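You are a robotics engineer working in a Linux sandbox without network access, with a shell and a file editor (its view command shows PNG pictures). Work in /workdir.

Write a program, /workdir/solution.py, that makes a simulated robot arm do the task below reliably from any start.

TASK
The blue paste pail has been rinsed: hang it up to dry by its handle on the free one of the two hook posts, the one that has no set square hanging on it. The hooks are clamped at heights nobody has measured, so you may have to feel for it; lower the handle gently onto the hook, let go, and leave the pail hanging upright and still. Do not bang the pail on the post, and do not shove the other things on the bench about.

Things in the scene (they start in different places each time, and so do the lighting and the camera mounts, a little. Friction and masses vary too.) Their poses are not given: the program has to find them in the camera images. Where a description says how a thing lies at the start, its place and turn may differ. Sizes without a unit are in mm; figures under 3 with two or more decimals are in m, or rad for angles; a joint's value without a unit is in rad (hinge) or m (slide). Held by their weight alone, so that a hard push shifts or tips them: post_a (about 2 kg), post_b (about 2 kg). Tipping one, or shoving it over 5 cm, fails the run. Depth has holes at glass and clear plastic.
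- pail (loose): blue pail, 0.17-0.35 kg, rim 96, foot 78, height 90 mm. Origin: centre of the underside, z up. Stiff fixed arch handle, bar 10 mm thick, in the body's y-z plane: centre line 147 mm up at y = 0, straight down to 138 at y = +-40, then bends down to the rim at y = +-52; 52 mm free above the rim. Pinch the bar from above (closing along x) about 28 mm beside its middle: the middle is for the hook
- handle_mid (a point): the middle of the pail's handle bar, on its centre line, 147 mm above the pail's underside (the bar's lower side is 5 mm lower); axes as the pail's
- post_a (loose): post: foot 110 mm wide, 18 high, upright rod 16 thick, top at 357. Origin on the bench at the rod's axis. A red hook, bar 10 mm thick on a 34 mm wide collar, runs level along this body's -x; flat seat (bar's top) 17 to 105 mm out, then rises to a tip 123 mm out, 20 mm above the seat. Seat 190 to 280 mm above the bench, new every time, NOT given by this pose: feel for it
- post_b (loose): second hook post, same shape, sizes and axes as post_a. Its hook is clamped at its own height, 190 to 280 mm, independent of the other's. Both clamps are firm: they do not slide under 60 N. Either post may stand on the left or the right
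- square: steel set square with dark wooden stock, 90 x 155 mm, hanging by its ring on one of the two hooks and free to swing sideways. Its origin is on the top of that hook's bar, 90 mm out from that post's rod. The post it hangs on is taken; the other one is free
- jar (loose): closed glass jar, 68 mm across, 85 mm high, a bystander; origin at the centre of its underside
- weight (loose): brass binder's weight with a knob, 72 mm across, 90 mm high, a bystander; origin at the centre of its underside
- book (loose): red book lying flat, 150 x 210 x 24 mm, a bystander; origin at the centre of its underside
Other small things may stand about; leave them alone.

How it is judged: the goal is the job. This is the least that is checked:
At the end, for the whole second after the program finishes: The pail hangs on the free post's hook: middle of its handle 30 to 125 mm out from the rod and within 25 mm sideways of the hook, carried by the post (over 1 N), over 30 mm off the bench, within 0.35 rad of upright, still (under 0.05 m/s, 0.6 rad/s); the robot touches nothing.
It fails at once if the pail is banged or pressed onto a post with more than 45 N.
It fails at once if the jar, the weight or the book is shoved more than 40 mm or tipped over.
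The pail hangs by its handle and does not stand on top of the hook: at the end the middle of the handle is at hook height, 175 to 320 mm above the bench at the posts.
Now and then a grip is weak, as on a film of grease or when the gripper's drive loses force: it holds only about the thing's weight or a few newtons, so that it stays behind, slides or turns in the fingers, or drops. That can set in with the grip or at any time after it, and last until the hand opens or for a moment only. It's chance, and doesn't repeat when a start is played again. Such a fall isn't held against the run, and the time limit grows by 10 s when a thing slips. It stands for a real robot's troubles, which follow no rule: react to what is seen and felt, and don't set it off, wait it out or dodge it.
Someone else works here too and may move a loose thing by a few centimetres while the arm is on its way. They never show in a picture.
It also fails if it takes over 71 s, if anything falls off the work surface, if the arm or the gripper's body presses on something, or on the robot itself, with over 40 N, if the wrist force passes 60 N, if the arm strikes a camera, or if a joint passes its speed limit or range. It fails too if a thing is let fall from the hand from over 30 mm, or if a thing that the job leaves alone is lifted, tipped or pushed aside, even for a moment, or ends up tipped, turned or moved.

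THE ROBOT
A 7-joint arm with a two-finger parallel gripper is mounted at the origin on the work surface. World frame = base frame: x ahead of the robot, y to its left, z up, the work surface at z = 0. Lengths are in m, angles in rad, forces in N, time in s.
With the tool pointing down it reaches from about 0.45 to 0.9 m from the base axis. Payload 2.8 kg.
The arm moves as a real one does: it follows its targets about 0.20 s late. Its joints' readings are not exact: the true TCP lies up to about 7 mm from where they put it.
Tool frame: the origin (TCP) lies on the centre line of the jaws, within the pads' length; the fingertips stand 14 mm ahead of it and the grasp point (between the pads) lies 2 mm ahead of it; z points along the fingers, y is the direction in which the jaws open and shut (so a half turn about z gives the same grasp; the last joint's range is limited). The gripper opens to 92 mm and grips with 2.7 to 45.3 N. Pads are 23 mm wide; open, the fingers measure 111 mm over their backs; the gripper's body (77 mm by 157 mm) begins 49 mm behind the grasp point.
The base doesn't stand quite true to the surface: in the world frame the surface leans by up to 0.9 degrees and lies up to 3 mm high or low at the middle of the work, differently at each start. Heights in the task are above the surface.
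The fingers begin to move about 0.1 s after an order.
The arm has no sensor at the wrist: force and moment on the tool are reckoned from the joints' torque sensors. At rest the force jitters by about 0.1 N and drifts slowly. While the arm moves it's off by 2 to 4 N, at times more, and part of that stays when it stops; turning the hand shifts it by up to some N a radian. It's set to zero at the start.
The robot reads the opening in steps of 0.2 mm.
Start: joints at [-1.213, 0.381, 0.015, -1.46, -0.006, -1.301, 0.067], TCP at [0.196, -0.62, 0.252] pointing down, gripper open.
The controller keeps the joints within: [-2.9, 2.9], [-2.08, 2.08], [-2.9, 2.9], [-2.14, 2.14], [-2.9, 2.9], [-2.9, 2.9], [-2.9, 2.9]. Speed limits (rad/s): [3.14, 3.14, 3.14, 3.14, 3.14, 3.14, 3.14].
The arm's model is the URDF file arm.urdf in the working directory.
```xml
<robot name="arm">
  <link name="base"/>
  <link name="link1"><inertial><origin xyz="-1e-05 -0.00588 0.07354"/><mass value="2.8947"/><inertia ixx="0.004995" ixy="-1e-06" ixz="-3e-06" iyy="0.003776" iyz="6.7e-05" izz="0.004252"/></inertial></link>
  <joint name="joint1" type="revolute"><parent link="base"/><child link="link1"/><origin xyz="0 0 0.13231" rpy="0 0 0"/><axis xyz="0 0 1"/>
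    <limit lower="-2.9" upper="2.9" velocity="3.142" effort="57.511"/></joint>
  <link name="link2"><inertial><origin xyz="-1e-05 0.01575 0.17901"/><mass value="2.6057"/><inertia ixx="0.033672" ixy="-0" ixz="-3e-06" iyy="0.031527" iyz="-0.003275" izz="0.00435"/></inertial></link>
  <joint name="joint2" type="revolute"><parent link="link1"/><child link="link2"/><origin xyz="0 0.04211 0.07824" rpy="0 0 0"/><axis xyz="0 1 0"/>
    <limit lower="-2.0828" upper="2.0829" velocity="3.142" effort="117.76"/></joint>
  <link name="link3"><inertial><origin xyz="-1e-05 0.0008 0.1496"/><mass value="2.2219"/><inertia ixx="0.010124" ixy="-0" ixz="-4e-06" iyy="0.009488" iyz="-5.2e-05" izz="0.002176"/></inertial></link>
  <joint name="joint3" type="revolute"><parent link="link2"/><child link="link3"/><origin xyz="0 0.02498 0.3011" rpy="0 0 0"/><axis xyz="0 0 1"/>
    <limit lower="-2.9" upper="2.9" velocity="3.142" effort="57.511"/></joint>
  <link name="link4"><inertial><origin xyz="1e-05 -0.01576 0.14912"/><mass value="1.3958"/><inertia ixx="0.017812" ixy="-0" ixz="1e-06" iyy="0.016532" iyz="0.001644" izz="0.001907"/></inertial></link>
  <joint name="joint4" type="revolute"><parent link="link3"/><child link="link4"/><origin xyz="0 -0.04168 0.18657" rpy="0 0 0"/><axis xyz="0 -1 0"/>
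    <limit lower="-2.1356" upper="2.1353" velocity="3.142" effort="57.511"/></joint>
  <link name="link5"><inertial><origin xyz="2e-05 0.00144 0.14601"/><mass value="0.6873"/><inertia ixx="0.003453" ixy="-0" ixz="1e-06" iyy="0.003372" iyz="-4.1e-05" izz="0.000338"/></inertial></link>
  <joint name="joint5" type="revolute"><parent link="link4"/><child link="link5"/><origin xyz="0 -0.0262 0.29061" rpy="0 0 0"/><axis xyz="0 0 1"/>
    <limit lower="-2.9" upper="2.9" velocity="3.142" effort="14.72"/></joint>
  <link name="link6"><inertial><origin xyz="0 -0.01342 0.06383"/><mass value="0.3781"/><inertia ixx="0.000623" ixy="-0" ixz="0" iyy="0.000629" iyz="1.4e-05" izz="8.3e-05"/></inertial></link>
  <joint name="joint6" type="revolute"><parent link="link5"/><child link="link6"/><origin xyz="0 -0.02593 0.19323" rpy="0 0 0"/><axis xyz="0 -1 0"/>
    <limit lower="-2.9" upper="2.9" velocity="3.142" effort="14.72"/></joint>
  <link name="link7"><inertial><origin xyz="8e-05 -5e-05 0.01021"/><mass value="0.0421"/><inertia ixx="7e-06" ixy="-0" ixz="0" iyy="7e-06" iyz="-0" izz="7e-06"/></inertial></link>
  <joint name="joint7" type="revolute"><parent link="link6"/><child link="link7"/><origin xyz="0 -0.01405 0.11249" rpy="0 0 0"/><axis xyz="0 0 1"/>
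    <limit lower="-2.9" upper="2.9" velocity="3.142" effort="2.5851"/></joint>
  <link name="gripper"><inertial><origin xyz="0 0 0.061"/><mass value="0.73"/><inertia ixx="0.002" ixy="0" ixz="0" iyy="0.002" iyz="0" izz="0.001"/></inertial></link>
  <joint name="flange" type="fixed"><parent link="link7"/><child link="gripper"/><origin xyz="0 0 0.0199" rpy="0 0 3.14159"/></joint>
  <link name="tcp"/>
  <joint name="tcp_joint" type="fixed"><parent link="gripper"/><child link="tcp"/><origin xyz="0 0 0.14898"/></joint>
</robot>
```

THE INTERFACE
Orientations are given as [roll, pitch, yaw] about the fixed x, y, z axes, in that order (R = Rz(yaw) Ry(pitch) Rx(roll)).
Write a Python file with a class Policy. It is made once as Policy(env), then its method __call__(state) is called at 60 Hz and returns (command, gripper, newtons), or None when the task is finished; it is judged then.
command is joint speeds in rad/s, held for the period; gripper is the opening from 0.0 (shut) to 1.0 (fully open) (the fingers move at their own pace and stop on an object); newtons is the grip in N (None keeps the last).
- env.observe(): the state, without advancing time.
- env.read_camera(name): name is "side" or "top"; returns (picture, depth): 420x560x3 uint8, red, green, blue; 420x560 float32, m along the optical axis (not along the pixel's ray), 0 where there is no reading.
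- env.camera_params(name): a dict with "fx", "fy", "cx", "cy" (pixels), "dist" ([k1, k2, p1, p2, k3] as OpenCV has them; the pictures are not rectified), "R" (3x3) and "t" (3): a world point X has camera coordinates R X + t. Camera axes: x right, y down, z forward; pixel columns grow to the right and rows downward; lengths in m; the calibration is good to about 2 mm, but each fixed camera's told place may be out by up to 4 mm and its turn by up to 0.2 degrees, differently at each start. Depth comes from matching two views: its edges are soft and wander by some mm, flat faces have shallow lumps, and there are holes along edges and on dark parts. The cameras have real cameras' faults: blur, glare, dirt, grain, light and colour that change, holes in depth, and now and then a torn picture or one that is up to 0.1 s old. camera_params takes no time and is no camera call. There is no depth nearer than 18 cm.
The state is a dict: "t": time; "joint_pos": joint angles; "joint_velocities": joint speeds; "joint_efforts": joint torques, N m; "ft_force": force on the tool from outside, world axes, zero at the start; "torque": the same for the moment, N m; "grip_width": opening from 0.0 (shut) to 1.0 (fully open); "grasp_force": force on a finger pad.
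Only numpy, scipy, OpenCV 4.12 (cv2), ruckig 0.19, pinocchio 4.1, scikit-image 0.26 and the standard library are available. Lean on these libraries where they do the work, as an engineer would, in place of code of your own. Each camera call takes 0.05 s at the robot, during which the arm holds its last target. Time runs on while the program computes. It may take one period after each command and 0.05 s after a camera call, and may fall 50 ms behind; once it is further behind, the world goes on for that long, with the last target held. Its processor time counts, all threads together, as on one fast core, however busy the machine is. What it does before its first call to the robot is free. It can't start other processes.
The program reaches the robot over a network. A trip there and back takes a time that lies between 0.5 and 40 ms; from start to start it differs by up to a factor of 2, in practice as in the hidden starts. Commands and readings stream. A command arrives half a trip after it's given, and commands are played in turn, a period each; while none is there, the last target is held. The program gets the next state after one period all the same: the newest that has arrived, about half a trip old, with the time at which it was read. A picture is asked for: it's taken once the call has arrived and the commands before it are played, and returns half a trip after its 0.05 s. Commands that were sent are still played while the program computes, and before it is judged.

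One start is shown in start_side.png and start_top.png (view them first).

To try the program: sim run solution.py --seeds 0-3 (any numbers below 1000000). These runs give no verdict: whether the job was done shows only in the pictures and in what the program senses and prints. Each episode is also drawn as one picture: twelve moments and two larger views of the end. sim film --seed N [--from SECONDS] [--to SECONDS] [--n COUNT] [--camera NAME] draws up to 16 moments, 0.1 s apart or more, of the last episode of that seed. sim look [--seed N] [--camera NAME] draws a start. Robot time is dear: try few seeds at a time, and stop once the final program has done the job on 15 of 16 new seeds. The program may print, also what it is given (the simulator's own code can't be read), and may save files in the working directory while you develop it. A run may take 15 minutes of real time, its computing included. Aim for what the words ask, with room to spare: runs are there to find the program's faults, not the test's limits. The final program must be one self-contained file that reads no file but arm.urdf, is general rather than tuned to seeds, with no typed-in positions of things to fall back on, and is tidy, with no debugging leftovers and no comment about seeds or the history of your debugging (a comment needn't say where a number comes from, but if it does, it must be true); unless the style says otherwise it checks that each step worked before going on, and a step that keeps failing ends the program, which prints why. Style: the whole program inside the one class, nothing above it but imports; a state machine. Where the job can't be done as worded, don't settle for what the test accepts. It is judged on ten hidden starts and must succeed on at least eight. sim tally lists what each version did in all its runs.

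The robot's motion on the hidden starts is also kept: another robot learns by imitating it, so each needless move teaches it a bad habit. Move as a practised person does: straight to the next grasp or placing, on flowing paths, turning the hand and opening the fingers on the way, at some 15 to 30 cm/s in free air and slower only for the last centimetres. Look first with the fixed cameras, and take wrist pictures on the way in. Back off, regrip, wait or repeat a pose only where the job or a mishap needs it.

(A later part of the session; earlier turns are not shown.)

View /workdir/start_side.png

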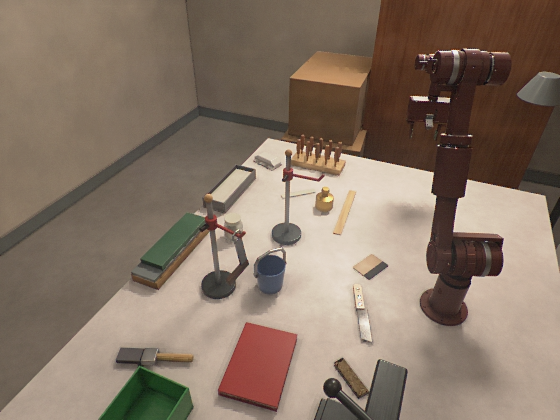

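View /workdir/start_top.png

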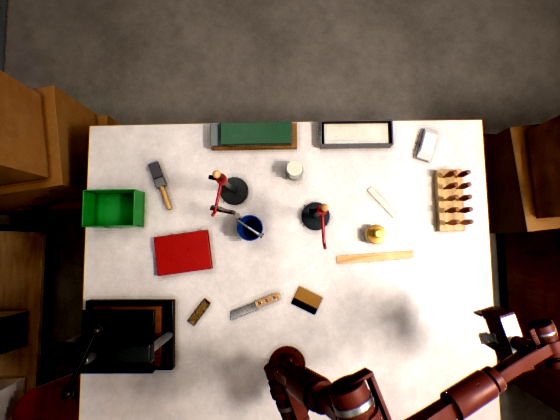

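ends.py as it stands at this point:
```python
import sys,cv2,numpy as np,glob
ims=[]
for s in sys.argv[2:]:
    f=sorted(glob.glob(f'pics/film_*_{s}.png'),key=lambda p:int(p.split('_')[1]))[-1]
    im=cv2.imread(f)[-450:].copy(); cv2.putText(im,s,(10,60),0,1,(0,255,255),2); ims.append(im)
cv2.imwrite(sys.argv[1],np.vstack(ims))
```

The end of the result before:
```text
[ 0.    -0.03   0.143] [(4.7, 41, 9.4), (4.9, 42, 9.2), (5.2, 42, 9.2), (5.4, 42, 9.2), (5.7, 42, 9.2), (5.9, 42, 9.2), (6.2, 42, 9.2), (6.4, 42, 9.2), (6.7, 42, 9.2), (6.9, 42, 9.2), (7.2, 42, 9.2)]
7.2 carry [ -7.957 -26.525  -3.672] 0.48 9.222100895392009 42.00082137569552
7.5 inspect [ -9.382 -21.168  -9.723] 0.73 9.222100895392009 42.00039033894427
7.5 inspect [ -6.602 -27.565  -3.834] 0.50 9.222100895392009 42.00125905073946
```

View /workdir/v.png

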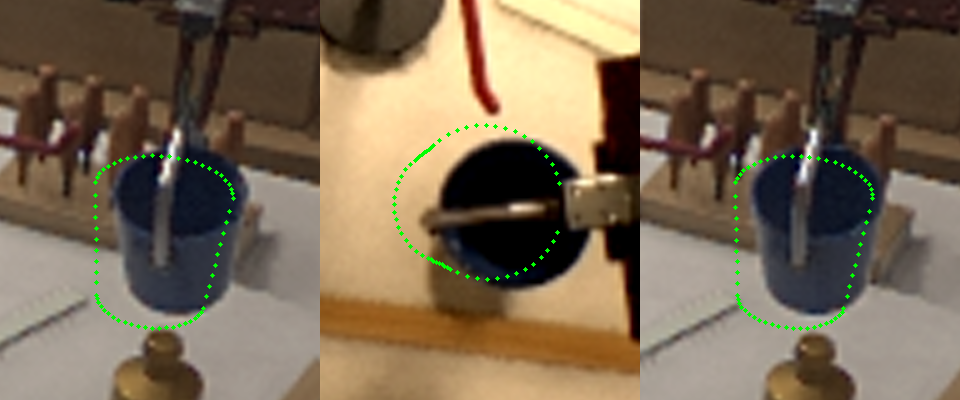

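```bash
cd /workdir && awk 'length>120' solution.py; md5sum solution.py; sim run solution.py --seeds 700-703 2>&1 | grep -v drawn; python3 ends.py e.png 700 701 702 703
```

View /workdir/e.png

```text
f4f2367cc4fe20d5dba055926a24c433  solution.py
seed 700: ran (11.98 s, 0.32 s of it while the program computed)
  peaks (forces smoothed over 0.04 s; joint_speed as a share of its limit): {'wrist_N': 2.38, 'joint_speed': 0.25}
  printed:
    10.7 s: the pail hangs 85 mm from the rod and swings by 2.4 mm.
seed 701: ran (13.47 s, 0.3 s of it while the program computed)
  peaks (forces smoothed over 0.04 s; joint_speed as a share of its limit): {'wrist_N': 3.72, 'joint_speed': 0.19}
  printed:
    12.2 s: the pail hangs 84 mm from the rod and swings by 1.7 mm.
seed 702: ran (12.4 s, 0.29 s of it while the program computed)
  peaks (forces smoothed over 0.04 s; joint_speed as a share of its limit): {'wrist_N': 2.77, 'joint_speed': 0.24}
  printed:
    11.1 s: the pail hangs 83 mm from the rod and swings by 1.1 mm.
seed 703: ran (12.99 s, 0.3 s of it while the program computed)
  peaks (forces smoothed over 0.04 s; joint_speed as a share of its limit): {'wrist_N': 3.7, 'joint_speed': 0.21}
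  printed:
    11.7 s: the pail hangs 84 mm from the rod and swings by 2.2 mm.
4 run
```

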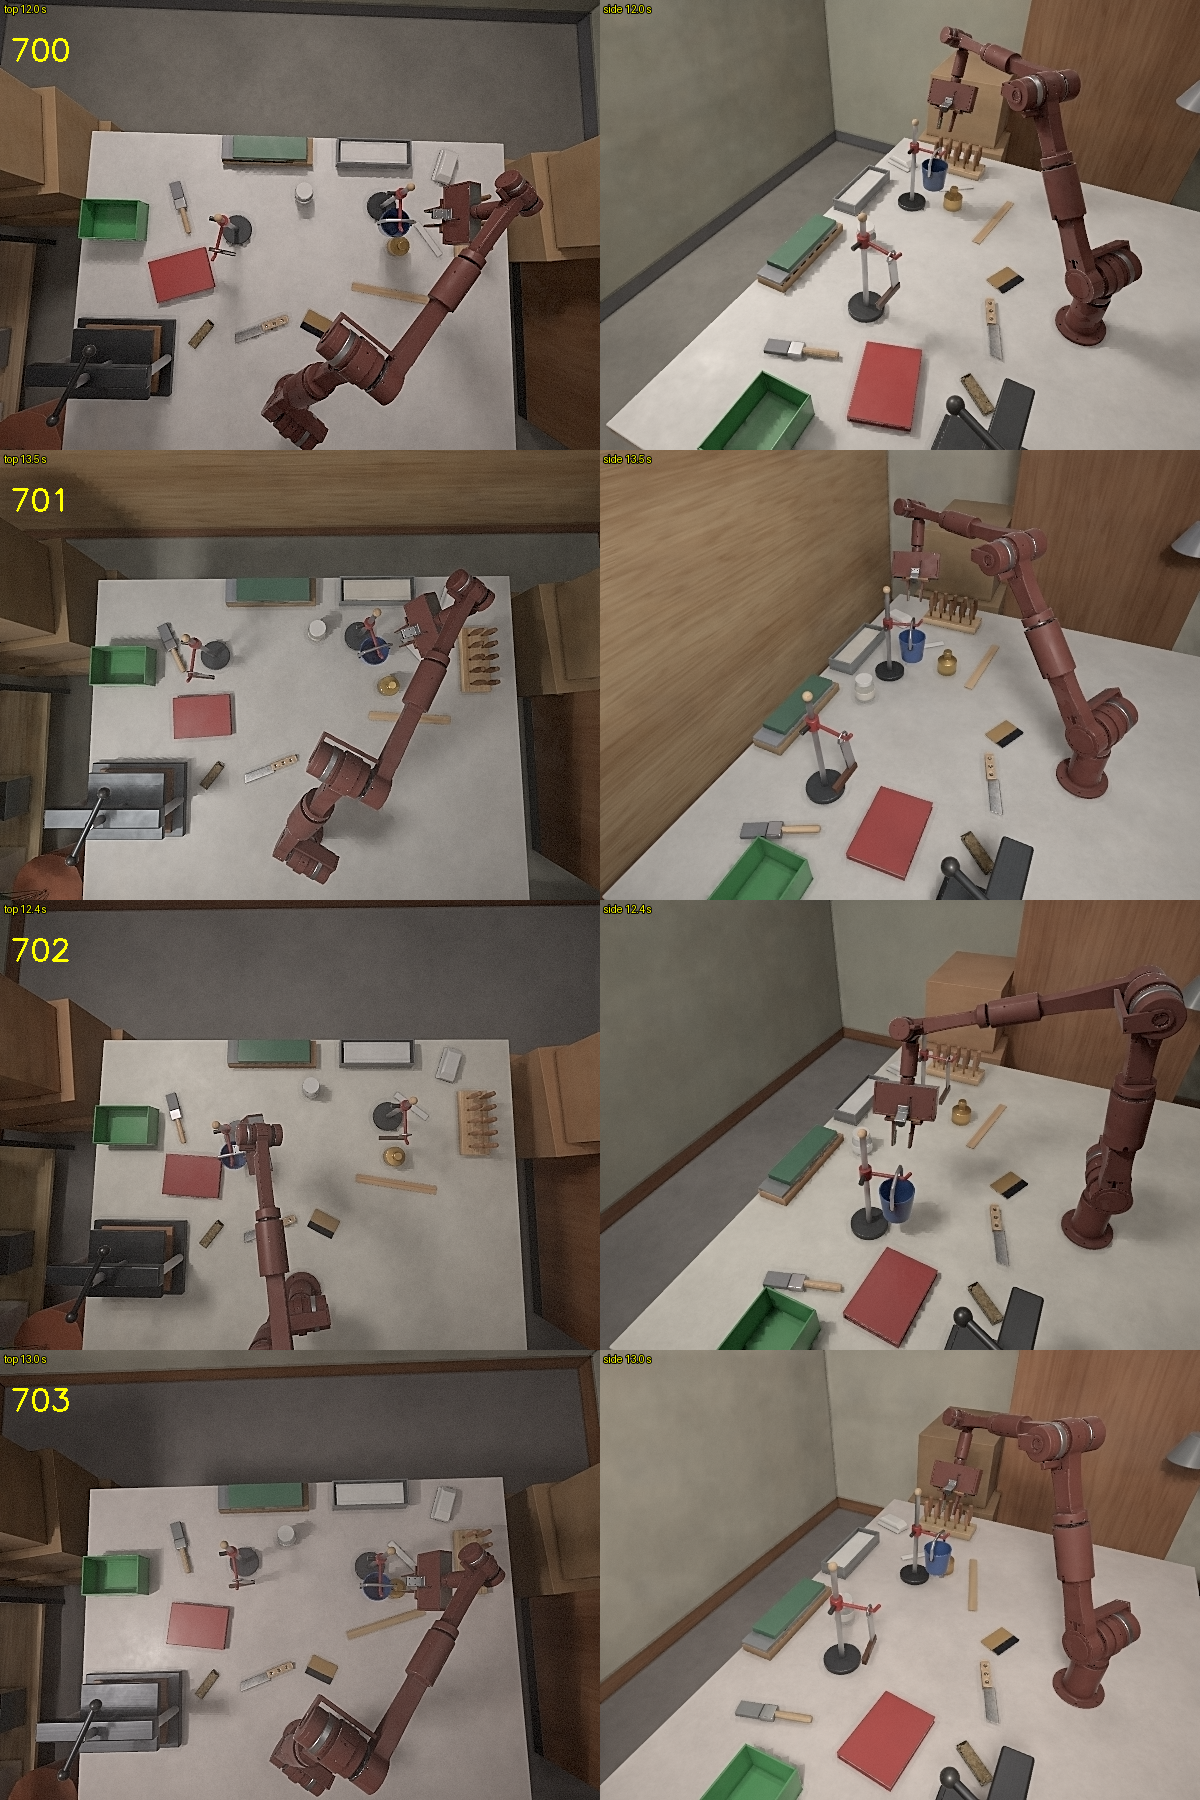

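```bash
cd /workdir && sim run solution.py --seeds 704-707 2>&1 | grep -v drawn; python3 ends.py e.png 704 705 706 707
```

View /workdir/e.png

```text
seed 704: ran (13.72 s, 0.31 s of it while the program computed)
  peaks (forces smoothed over 0.04 s; joint_speed as a share of its limit): {'wrist_N': 2.71, 'joint_speed': 0.31}; upsets: ['post_b was moved 15 mm at 4.4 s']
  printed:
    12.4 s: the pail hangs 86 mm from the rod and swings by 2.4 mm.
seed 705: ran (16.82 s, 0.32 s of it while the program computed)
  peaks (forces smoothed over 0.04 s; joint_speed as a share of its limit): {'wrist_N': 3.17, 'joint_speed': 0.36}; upsets: ['post_b was moved 32 mm at 3.0 s']
  printed:
    15.5 s: the pail hangs 92 mm from the rod and swings by 2.2 mm.
seed 706: ran (15.94 s, 0.52 s of it while the program computed)
  peaks (forces smoothed over 0.04 s; joint_speed as a share of its limit): {'wrist_N': 2.64, 'joint_speed': 0.35}
  printed:
    4.5 s: the grip is weak
    5.6 s: the pail slipped out of the fingers
    14.6 s: the pail hangs 83 mm from the rod and swings by 1.6 mm.
seed 707: ran (12.27 s, 0.11 s of it while the program computed)
  peaks (forces smoothed over 0.04 s; joint_speed as a share of its limit): {'wrist_N': 4.21, 'joint_speed': 0.41}
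  printed:
    11.0 s: the pail hangs 90 mm from the rod and swings by 1.7 mm.
4 run
```

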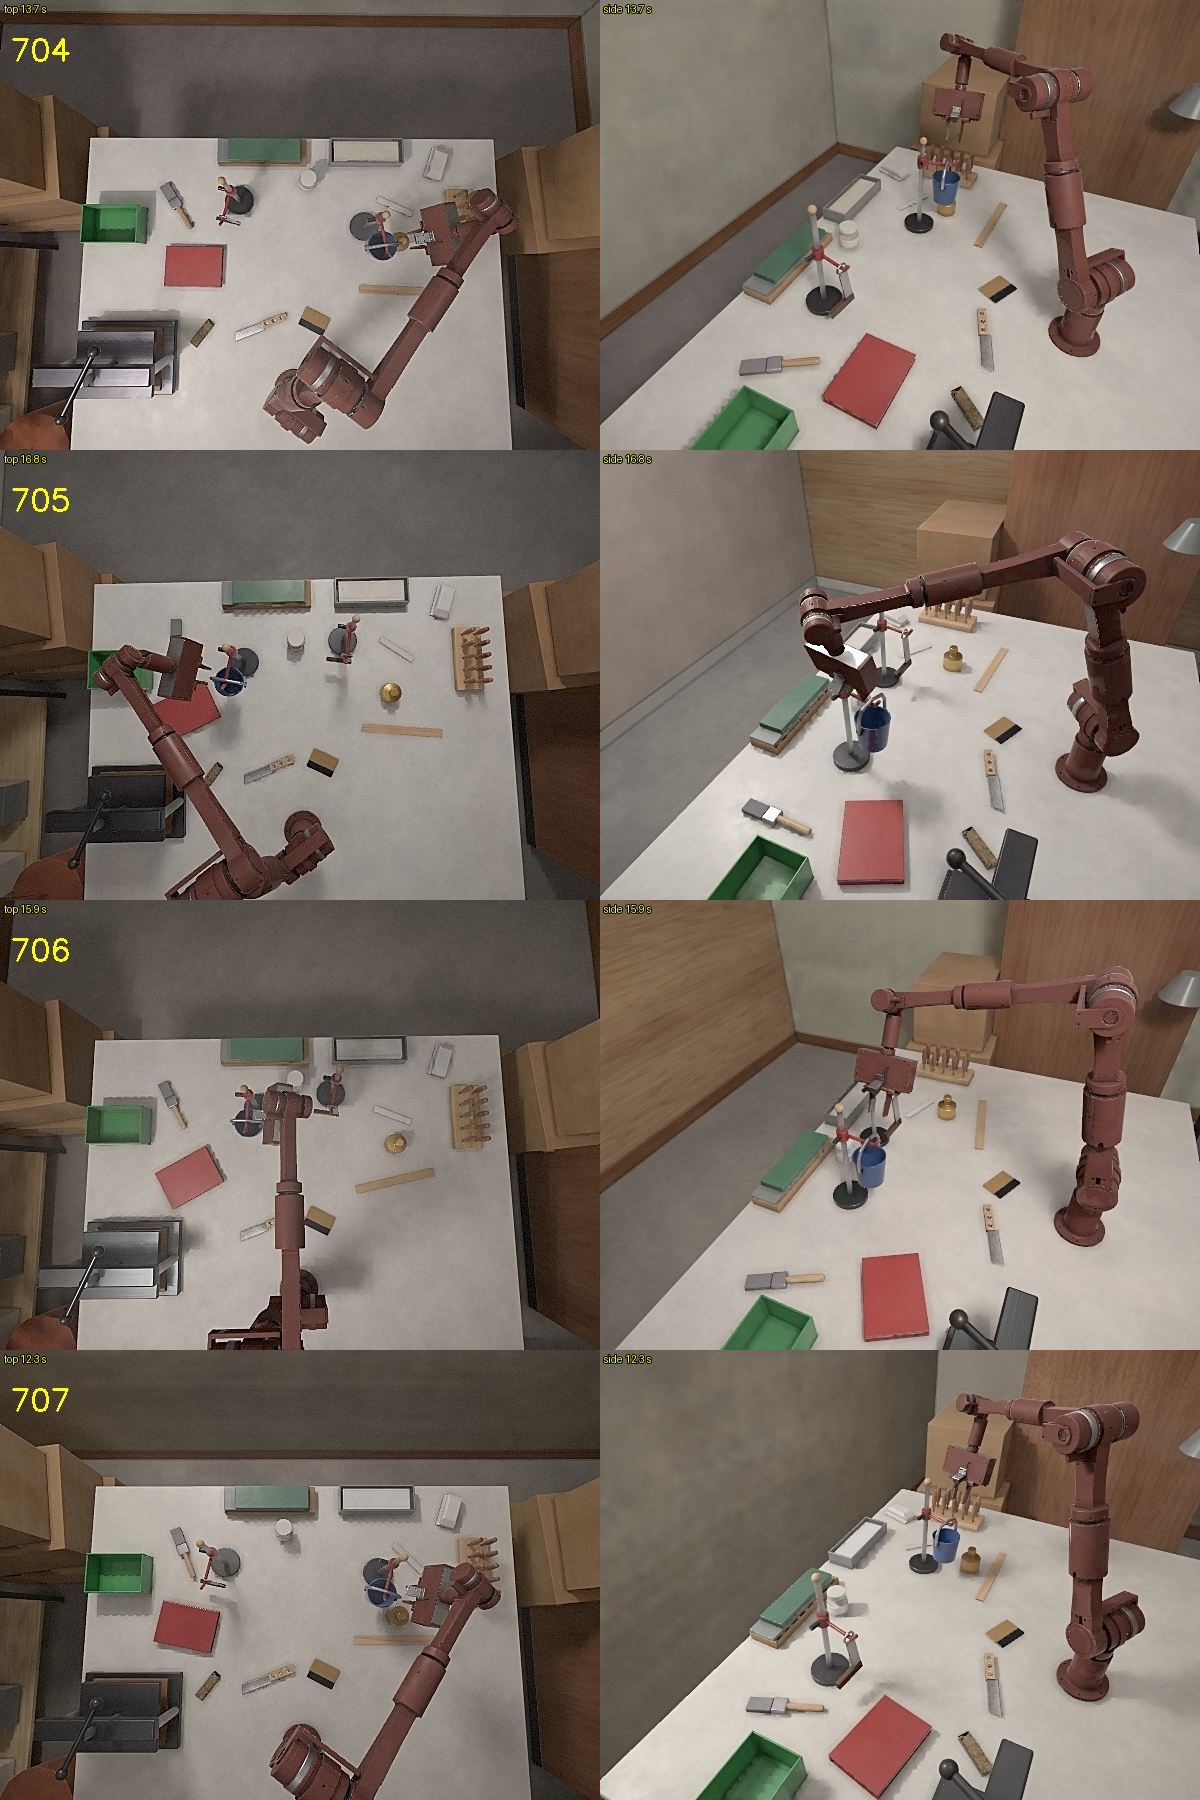

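```bash
cd /workdir && sim film --seed 704 --from 3.8 --to 5.2 --n 4 --camera top; sim film --seed 705 --from 2.4 --to 3.9 --n 4 --camera top; python3 -c "
import cv2,numpy as np,glob
cv2.imwrite('v.png',np.vstack([cv2.imread(glob.glob('pics/part_*_%d.png'%s)[0]) for s in (704,705)]))"
```

View /workdir/v.png

```text
picture: /workdir/pics/part_7_704.png
picture: /workdir/pics/part_8_705.png
```

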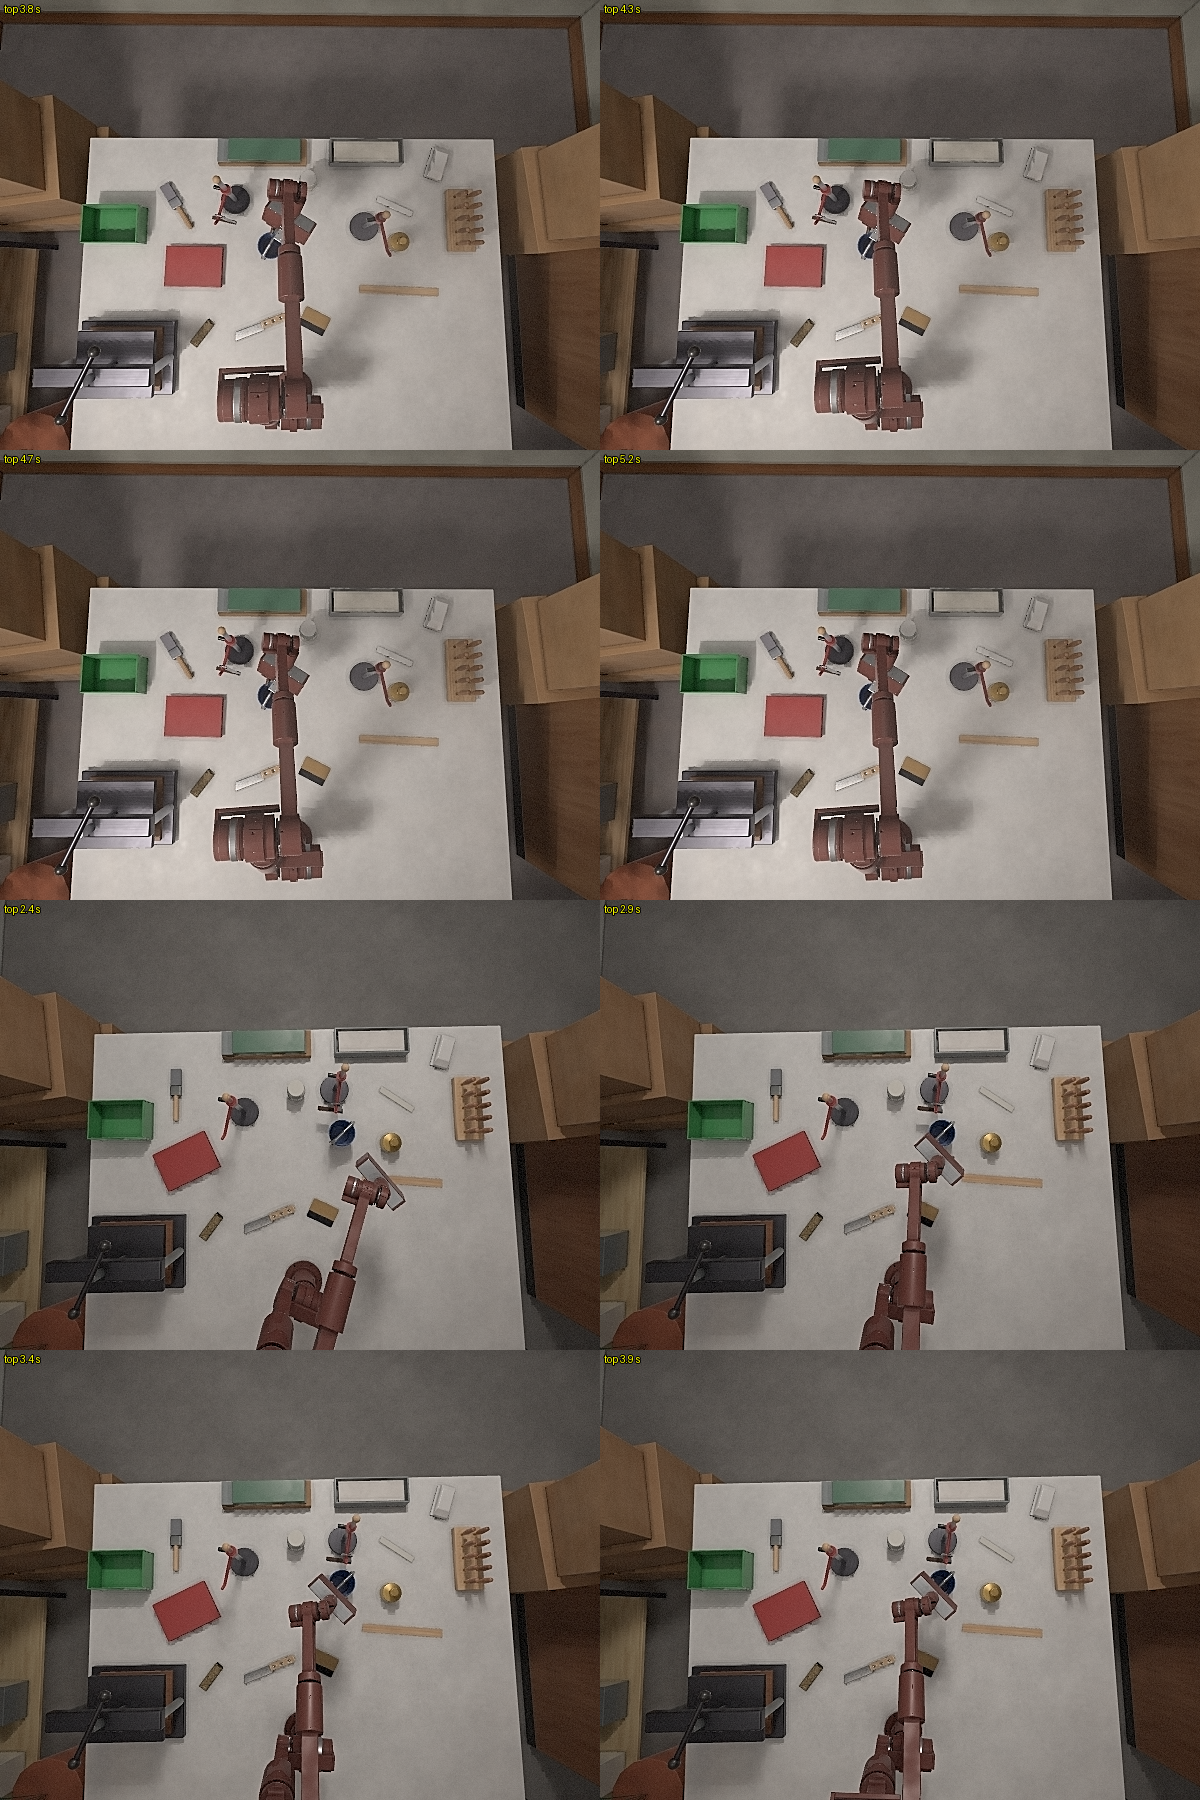

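```bash
cd /workdir && sim run solution.py --seeds 708-711 2>&1 | grep -v drawn; python3 ends.py e.png 708 709 710 711
```

View /workdir/e.png

```text
seed 708: ran (14.22 s, 0.35 s of it while the program computed)
  peaks (forces smoothed over 0.04 s; joint_speed as a share of its limit): {'wrist_N': 2.5, 'joint_speed': 0.19}
  printed:
    12.9 s: the pail hangs 82 mm from the rod and swings by 1.1 mm.
seed 709: ran (13.01 s, 0.2 s of it while the program computed)
  peaks (forces smoothed over 0.04 s; joint_speed as a share of its limit): {'wrist_N': 2.92, 'joint_speed': 0.4}
  printed:
    11.7 s: the pail hangs 86 mm from the rod and swings by 2.2 mm.
seed 710: ran (12.57 s, 0.12 s of it while the program computed)
  peaks (forces smoothed over 0.04 s; joint_speed as a share of its limit): {'wrist_N': 2.55, 'joint_speed': 0.32}
  printed:
    11.3 s: the pail hangs 84 mm from the rod and swings by 0.6 mm.
seed 711: ran (12.65 s, 0.28 s of it while the program computed)
  peaks (forces smoothed over 0.04 s; joint_speed as a share of its limit): {'wrist_N': 2.68, 'joint_speed': 0.25}
  printed:
    11.3 s: the pail hangs 87 mm from the rod and swings by 2.0 mm.
4 run
```

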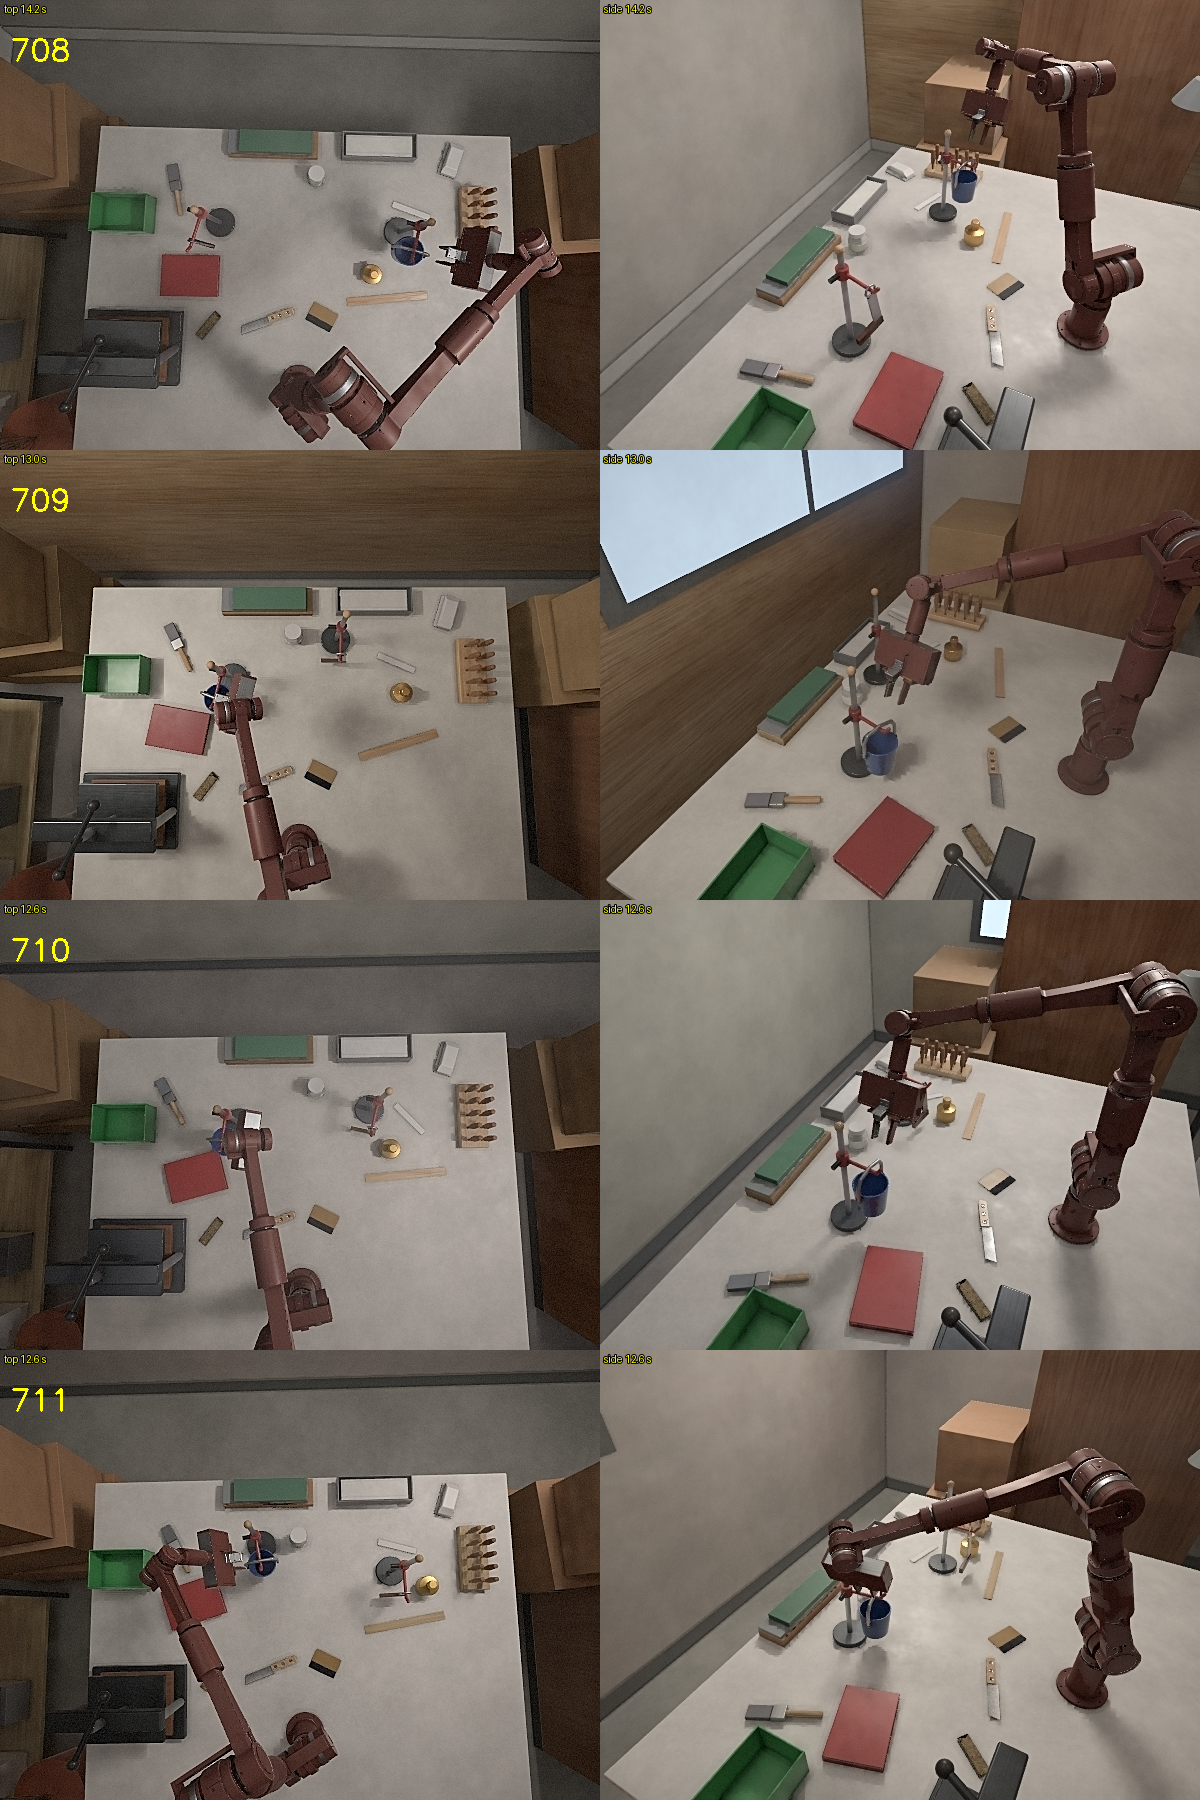

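```bash
cd /workdir && sim run solution.py --seeds 712-715 2>&1 | grep -v drawn; python3 ends.py e.png 712 713 714 715; md5sum solution.py; sim tally | tail -60
```

View /workdir/e.png

```text
seed 712: ran (15.96 s, 0.27 s of it while the program computed)
  peaks (forces smoothed over 0.04 s; joint_speed as a share of its limit): {'wrist_N': 4.06, 'joint_speed': 0.33}
  printed:
    5.8 s: the pail slipped out of the fingers
    14.7 s: the pail hangs 88 mm from the rod and swings by 2.4 mm.
seed 713: ran (12.34 s, 0.19 s of it while the program computed)
  peaks (forces smoothed over 0.04 s; joint_speed as a share of its limit): {'wrist_N': 2.98, 'joint_speed': 0.33}; upsets: ['post_b was moved 25 mm at 4.7 s']
  printed:
    11.0 s: the pail hangs 93 mm from the rod and swings by 1.4 mm.
seed 714: ran (13.72 s, 0.12 s of it while the program computed)
  peaks (forces smoothed over 0.04 s; joint_speed as a share of its limit): {'wrist_N': 4.08, 'joint_speed': 0.32}
  printed:
    12.4 s: the pail hangs 86 mm from the rod and swings by 1.7 mm.
seed 715: ran (13.24 s, 0.27 s of it while the program computed)
  peaks (forces smoothed over 0.04 s; joint_speed as a share of its limit): {'wrist_N': 2.87, 'joint_speed': 0.42}
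  printed:
    11.9 s: the pail hangs 86 mm from the rod and swings by 0.6 mm.
4 run
f4f2367cc4fe20d5dba055926a24c433  solution.py
versions 1-23: 111 runs
version 24, solution.py: 12 runs, on seeds 500-511; peak wrist force 7 N, highest fall 0 mm, largest shift of a thing to be left alone 0 mm
version 25, dev.py: 1 runs, on seeds 510; peak wrist force 4 N, highest fall 0 mm, largest shift of a thing to be left alone 0 mm
version 26, cap2.py: 1 runs, on seeds 510; peak wrist force 0 N, highest fall 0 mm, largest shift of a thing to be left alone 0 mm
version 27, dev_force.py: 1 runs, on seeds 510; peak wrist force 1 N, highest fall 0 mm, largest shift of a thing to be left alone 0 mm
version 28, dev_force.py: 1 runs, on seeds 510; peak wrist force 3 N, highest fall 0 mm, largest shift of a thing to be left alone 0 mm
version 29, solution.py: 5 runs, on seeds 510,600-603; peak wrist force 3 N, highest fall 0 mm, largest shift of a thing to be left alone 0 mm
version 30, dev_moved.py: 2 runs, on seeds 310-311; peak wrist force 4 N, highest fall 0 mm, largest shift of a thing to be left alone 0 mm
version 31, dev_slip.py: 1 runs, on seeds 602; peak wrist force 22 N, highest fall 0 mm, largest shift of a thing to be left alone 0 mm
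version 32, dev_drop.py: 1 runs, on seeds 602; peak wrist force 3 N, highest fall 0 mm, largest shift of a thing to be left alone 0 mm
version 33, dev_drop.py: 1 runs, on seeds 320; peak wrist force 11 N, highest fall 101 mm, largest shift of a thing to be left alone 0 mm
version 34, dev_drop.py: 1 runs, on seeds 321; peak wrist force 8 N, highest fall 14 mm, largest shift of a thing to be left alone 0 mm
version 35, solution.py as it stands: 16 runs, on seeds 700-715; peak wrist force 4 N, highest fall 2 mm, largest shift of a thing to be left alone 0 mm
```

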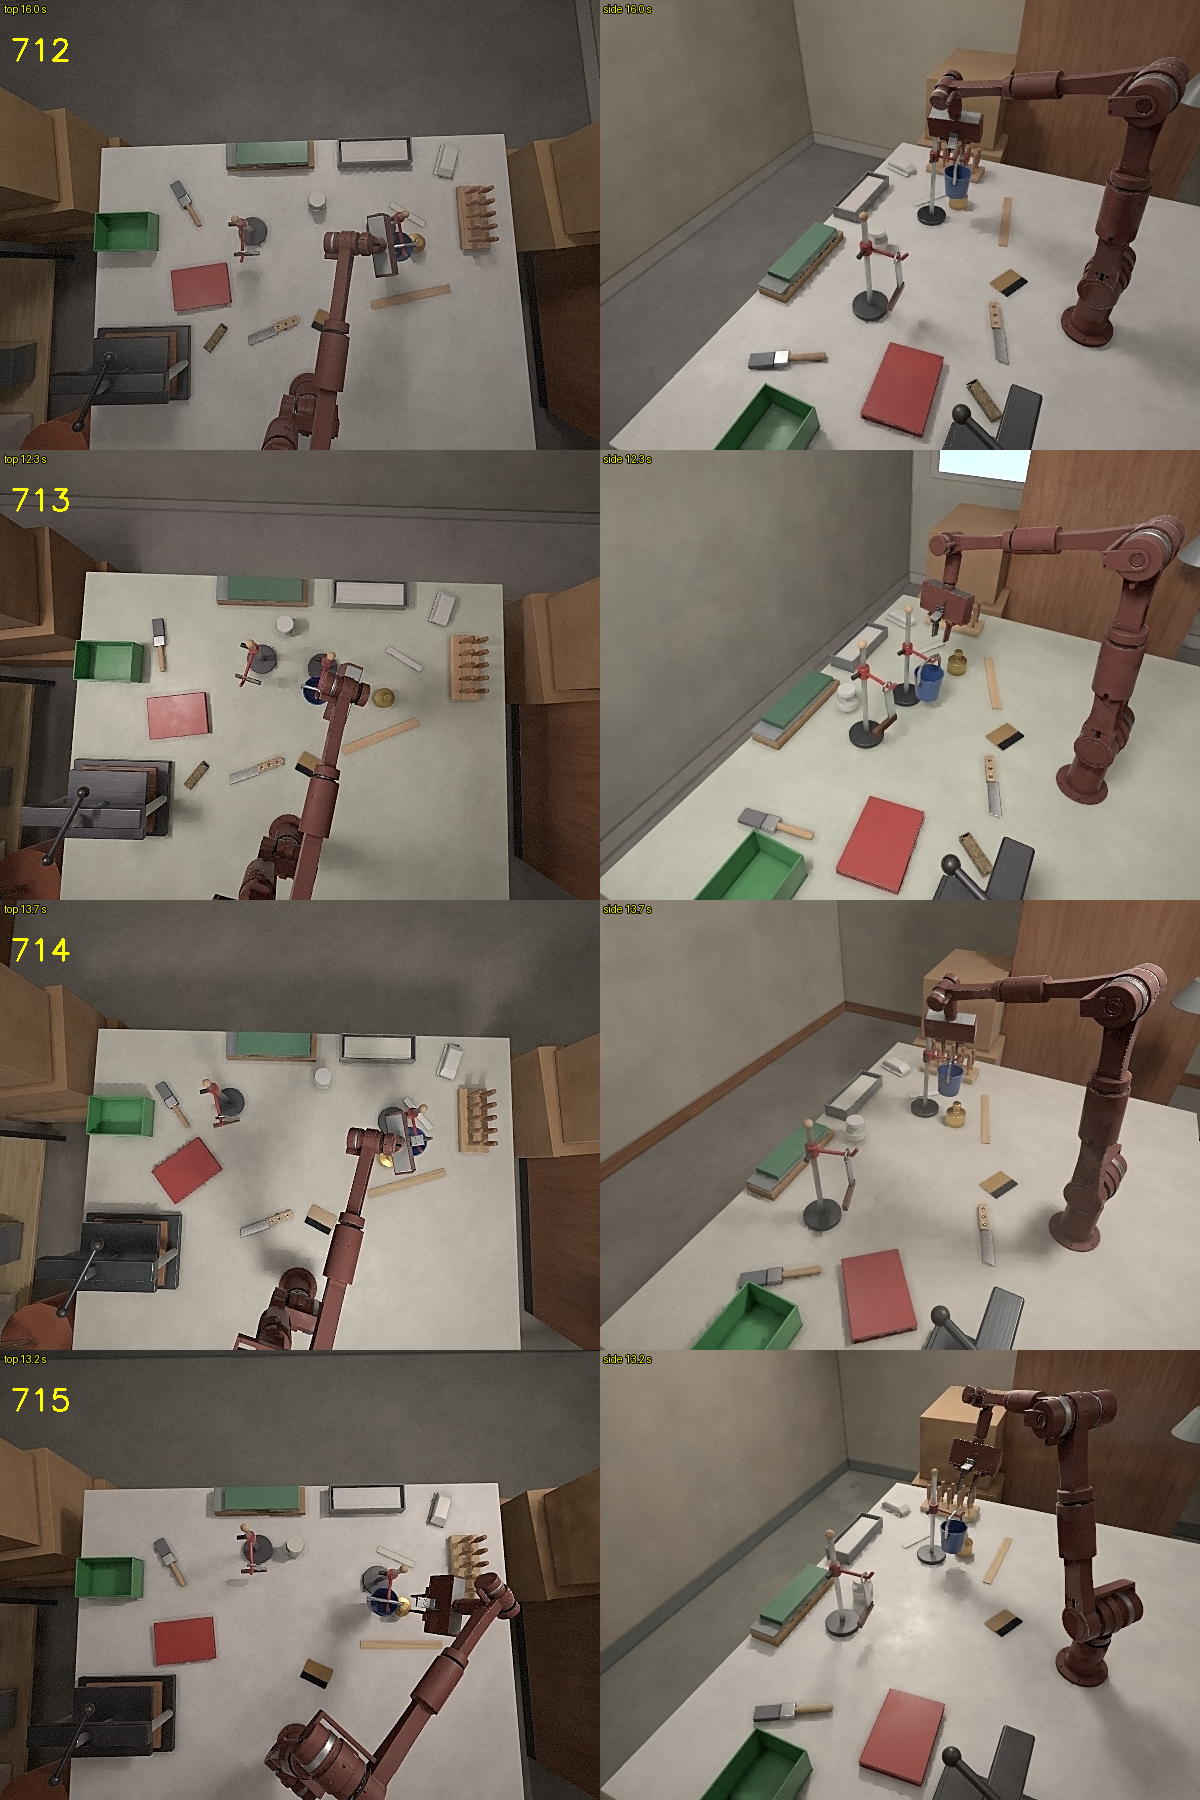

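```bash
cd /workdir && grep -n -i -E "seed|debug|pickle|open\(|todo" solution.py; python3 - <<'E'
import ast,re
s=open('solution.py').read();t=ast.parse(s)
print([type(n).__name__ for n in t.body if not isinstance(n,(ast.Import,ast.ImportFrom))])
c=t.body[-1]
names=[n.name for n in c.body if isinstance(n,ast.FunctionDef)]+[x.id for n in c.body if isinstance(n,ast.Assign) for x in ast.walk(n.targets[0]) if isinstance(x,ast.Name)]
print('unused:',[n for n in names if len(re.findall(r'\b'+n+r'\b',s))<2 and not n.startswith('__')], len(s.splitlines()))
E
```

```text
['ClassDef']
unused: [] 1256
```

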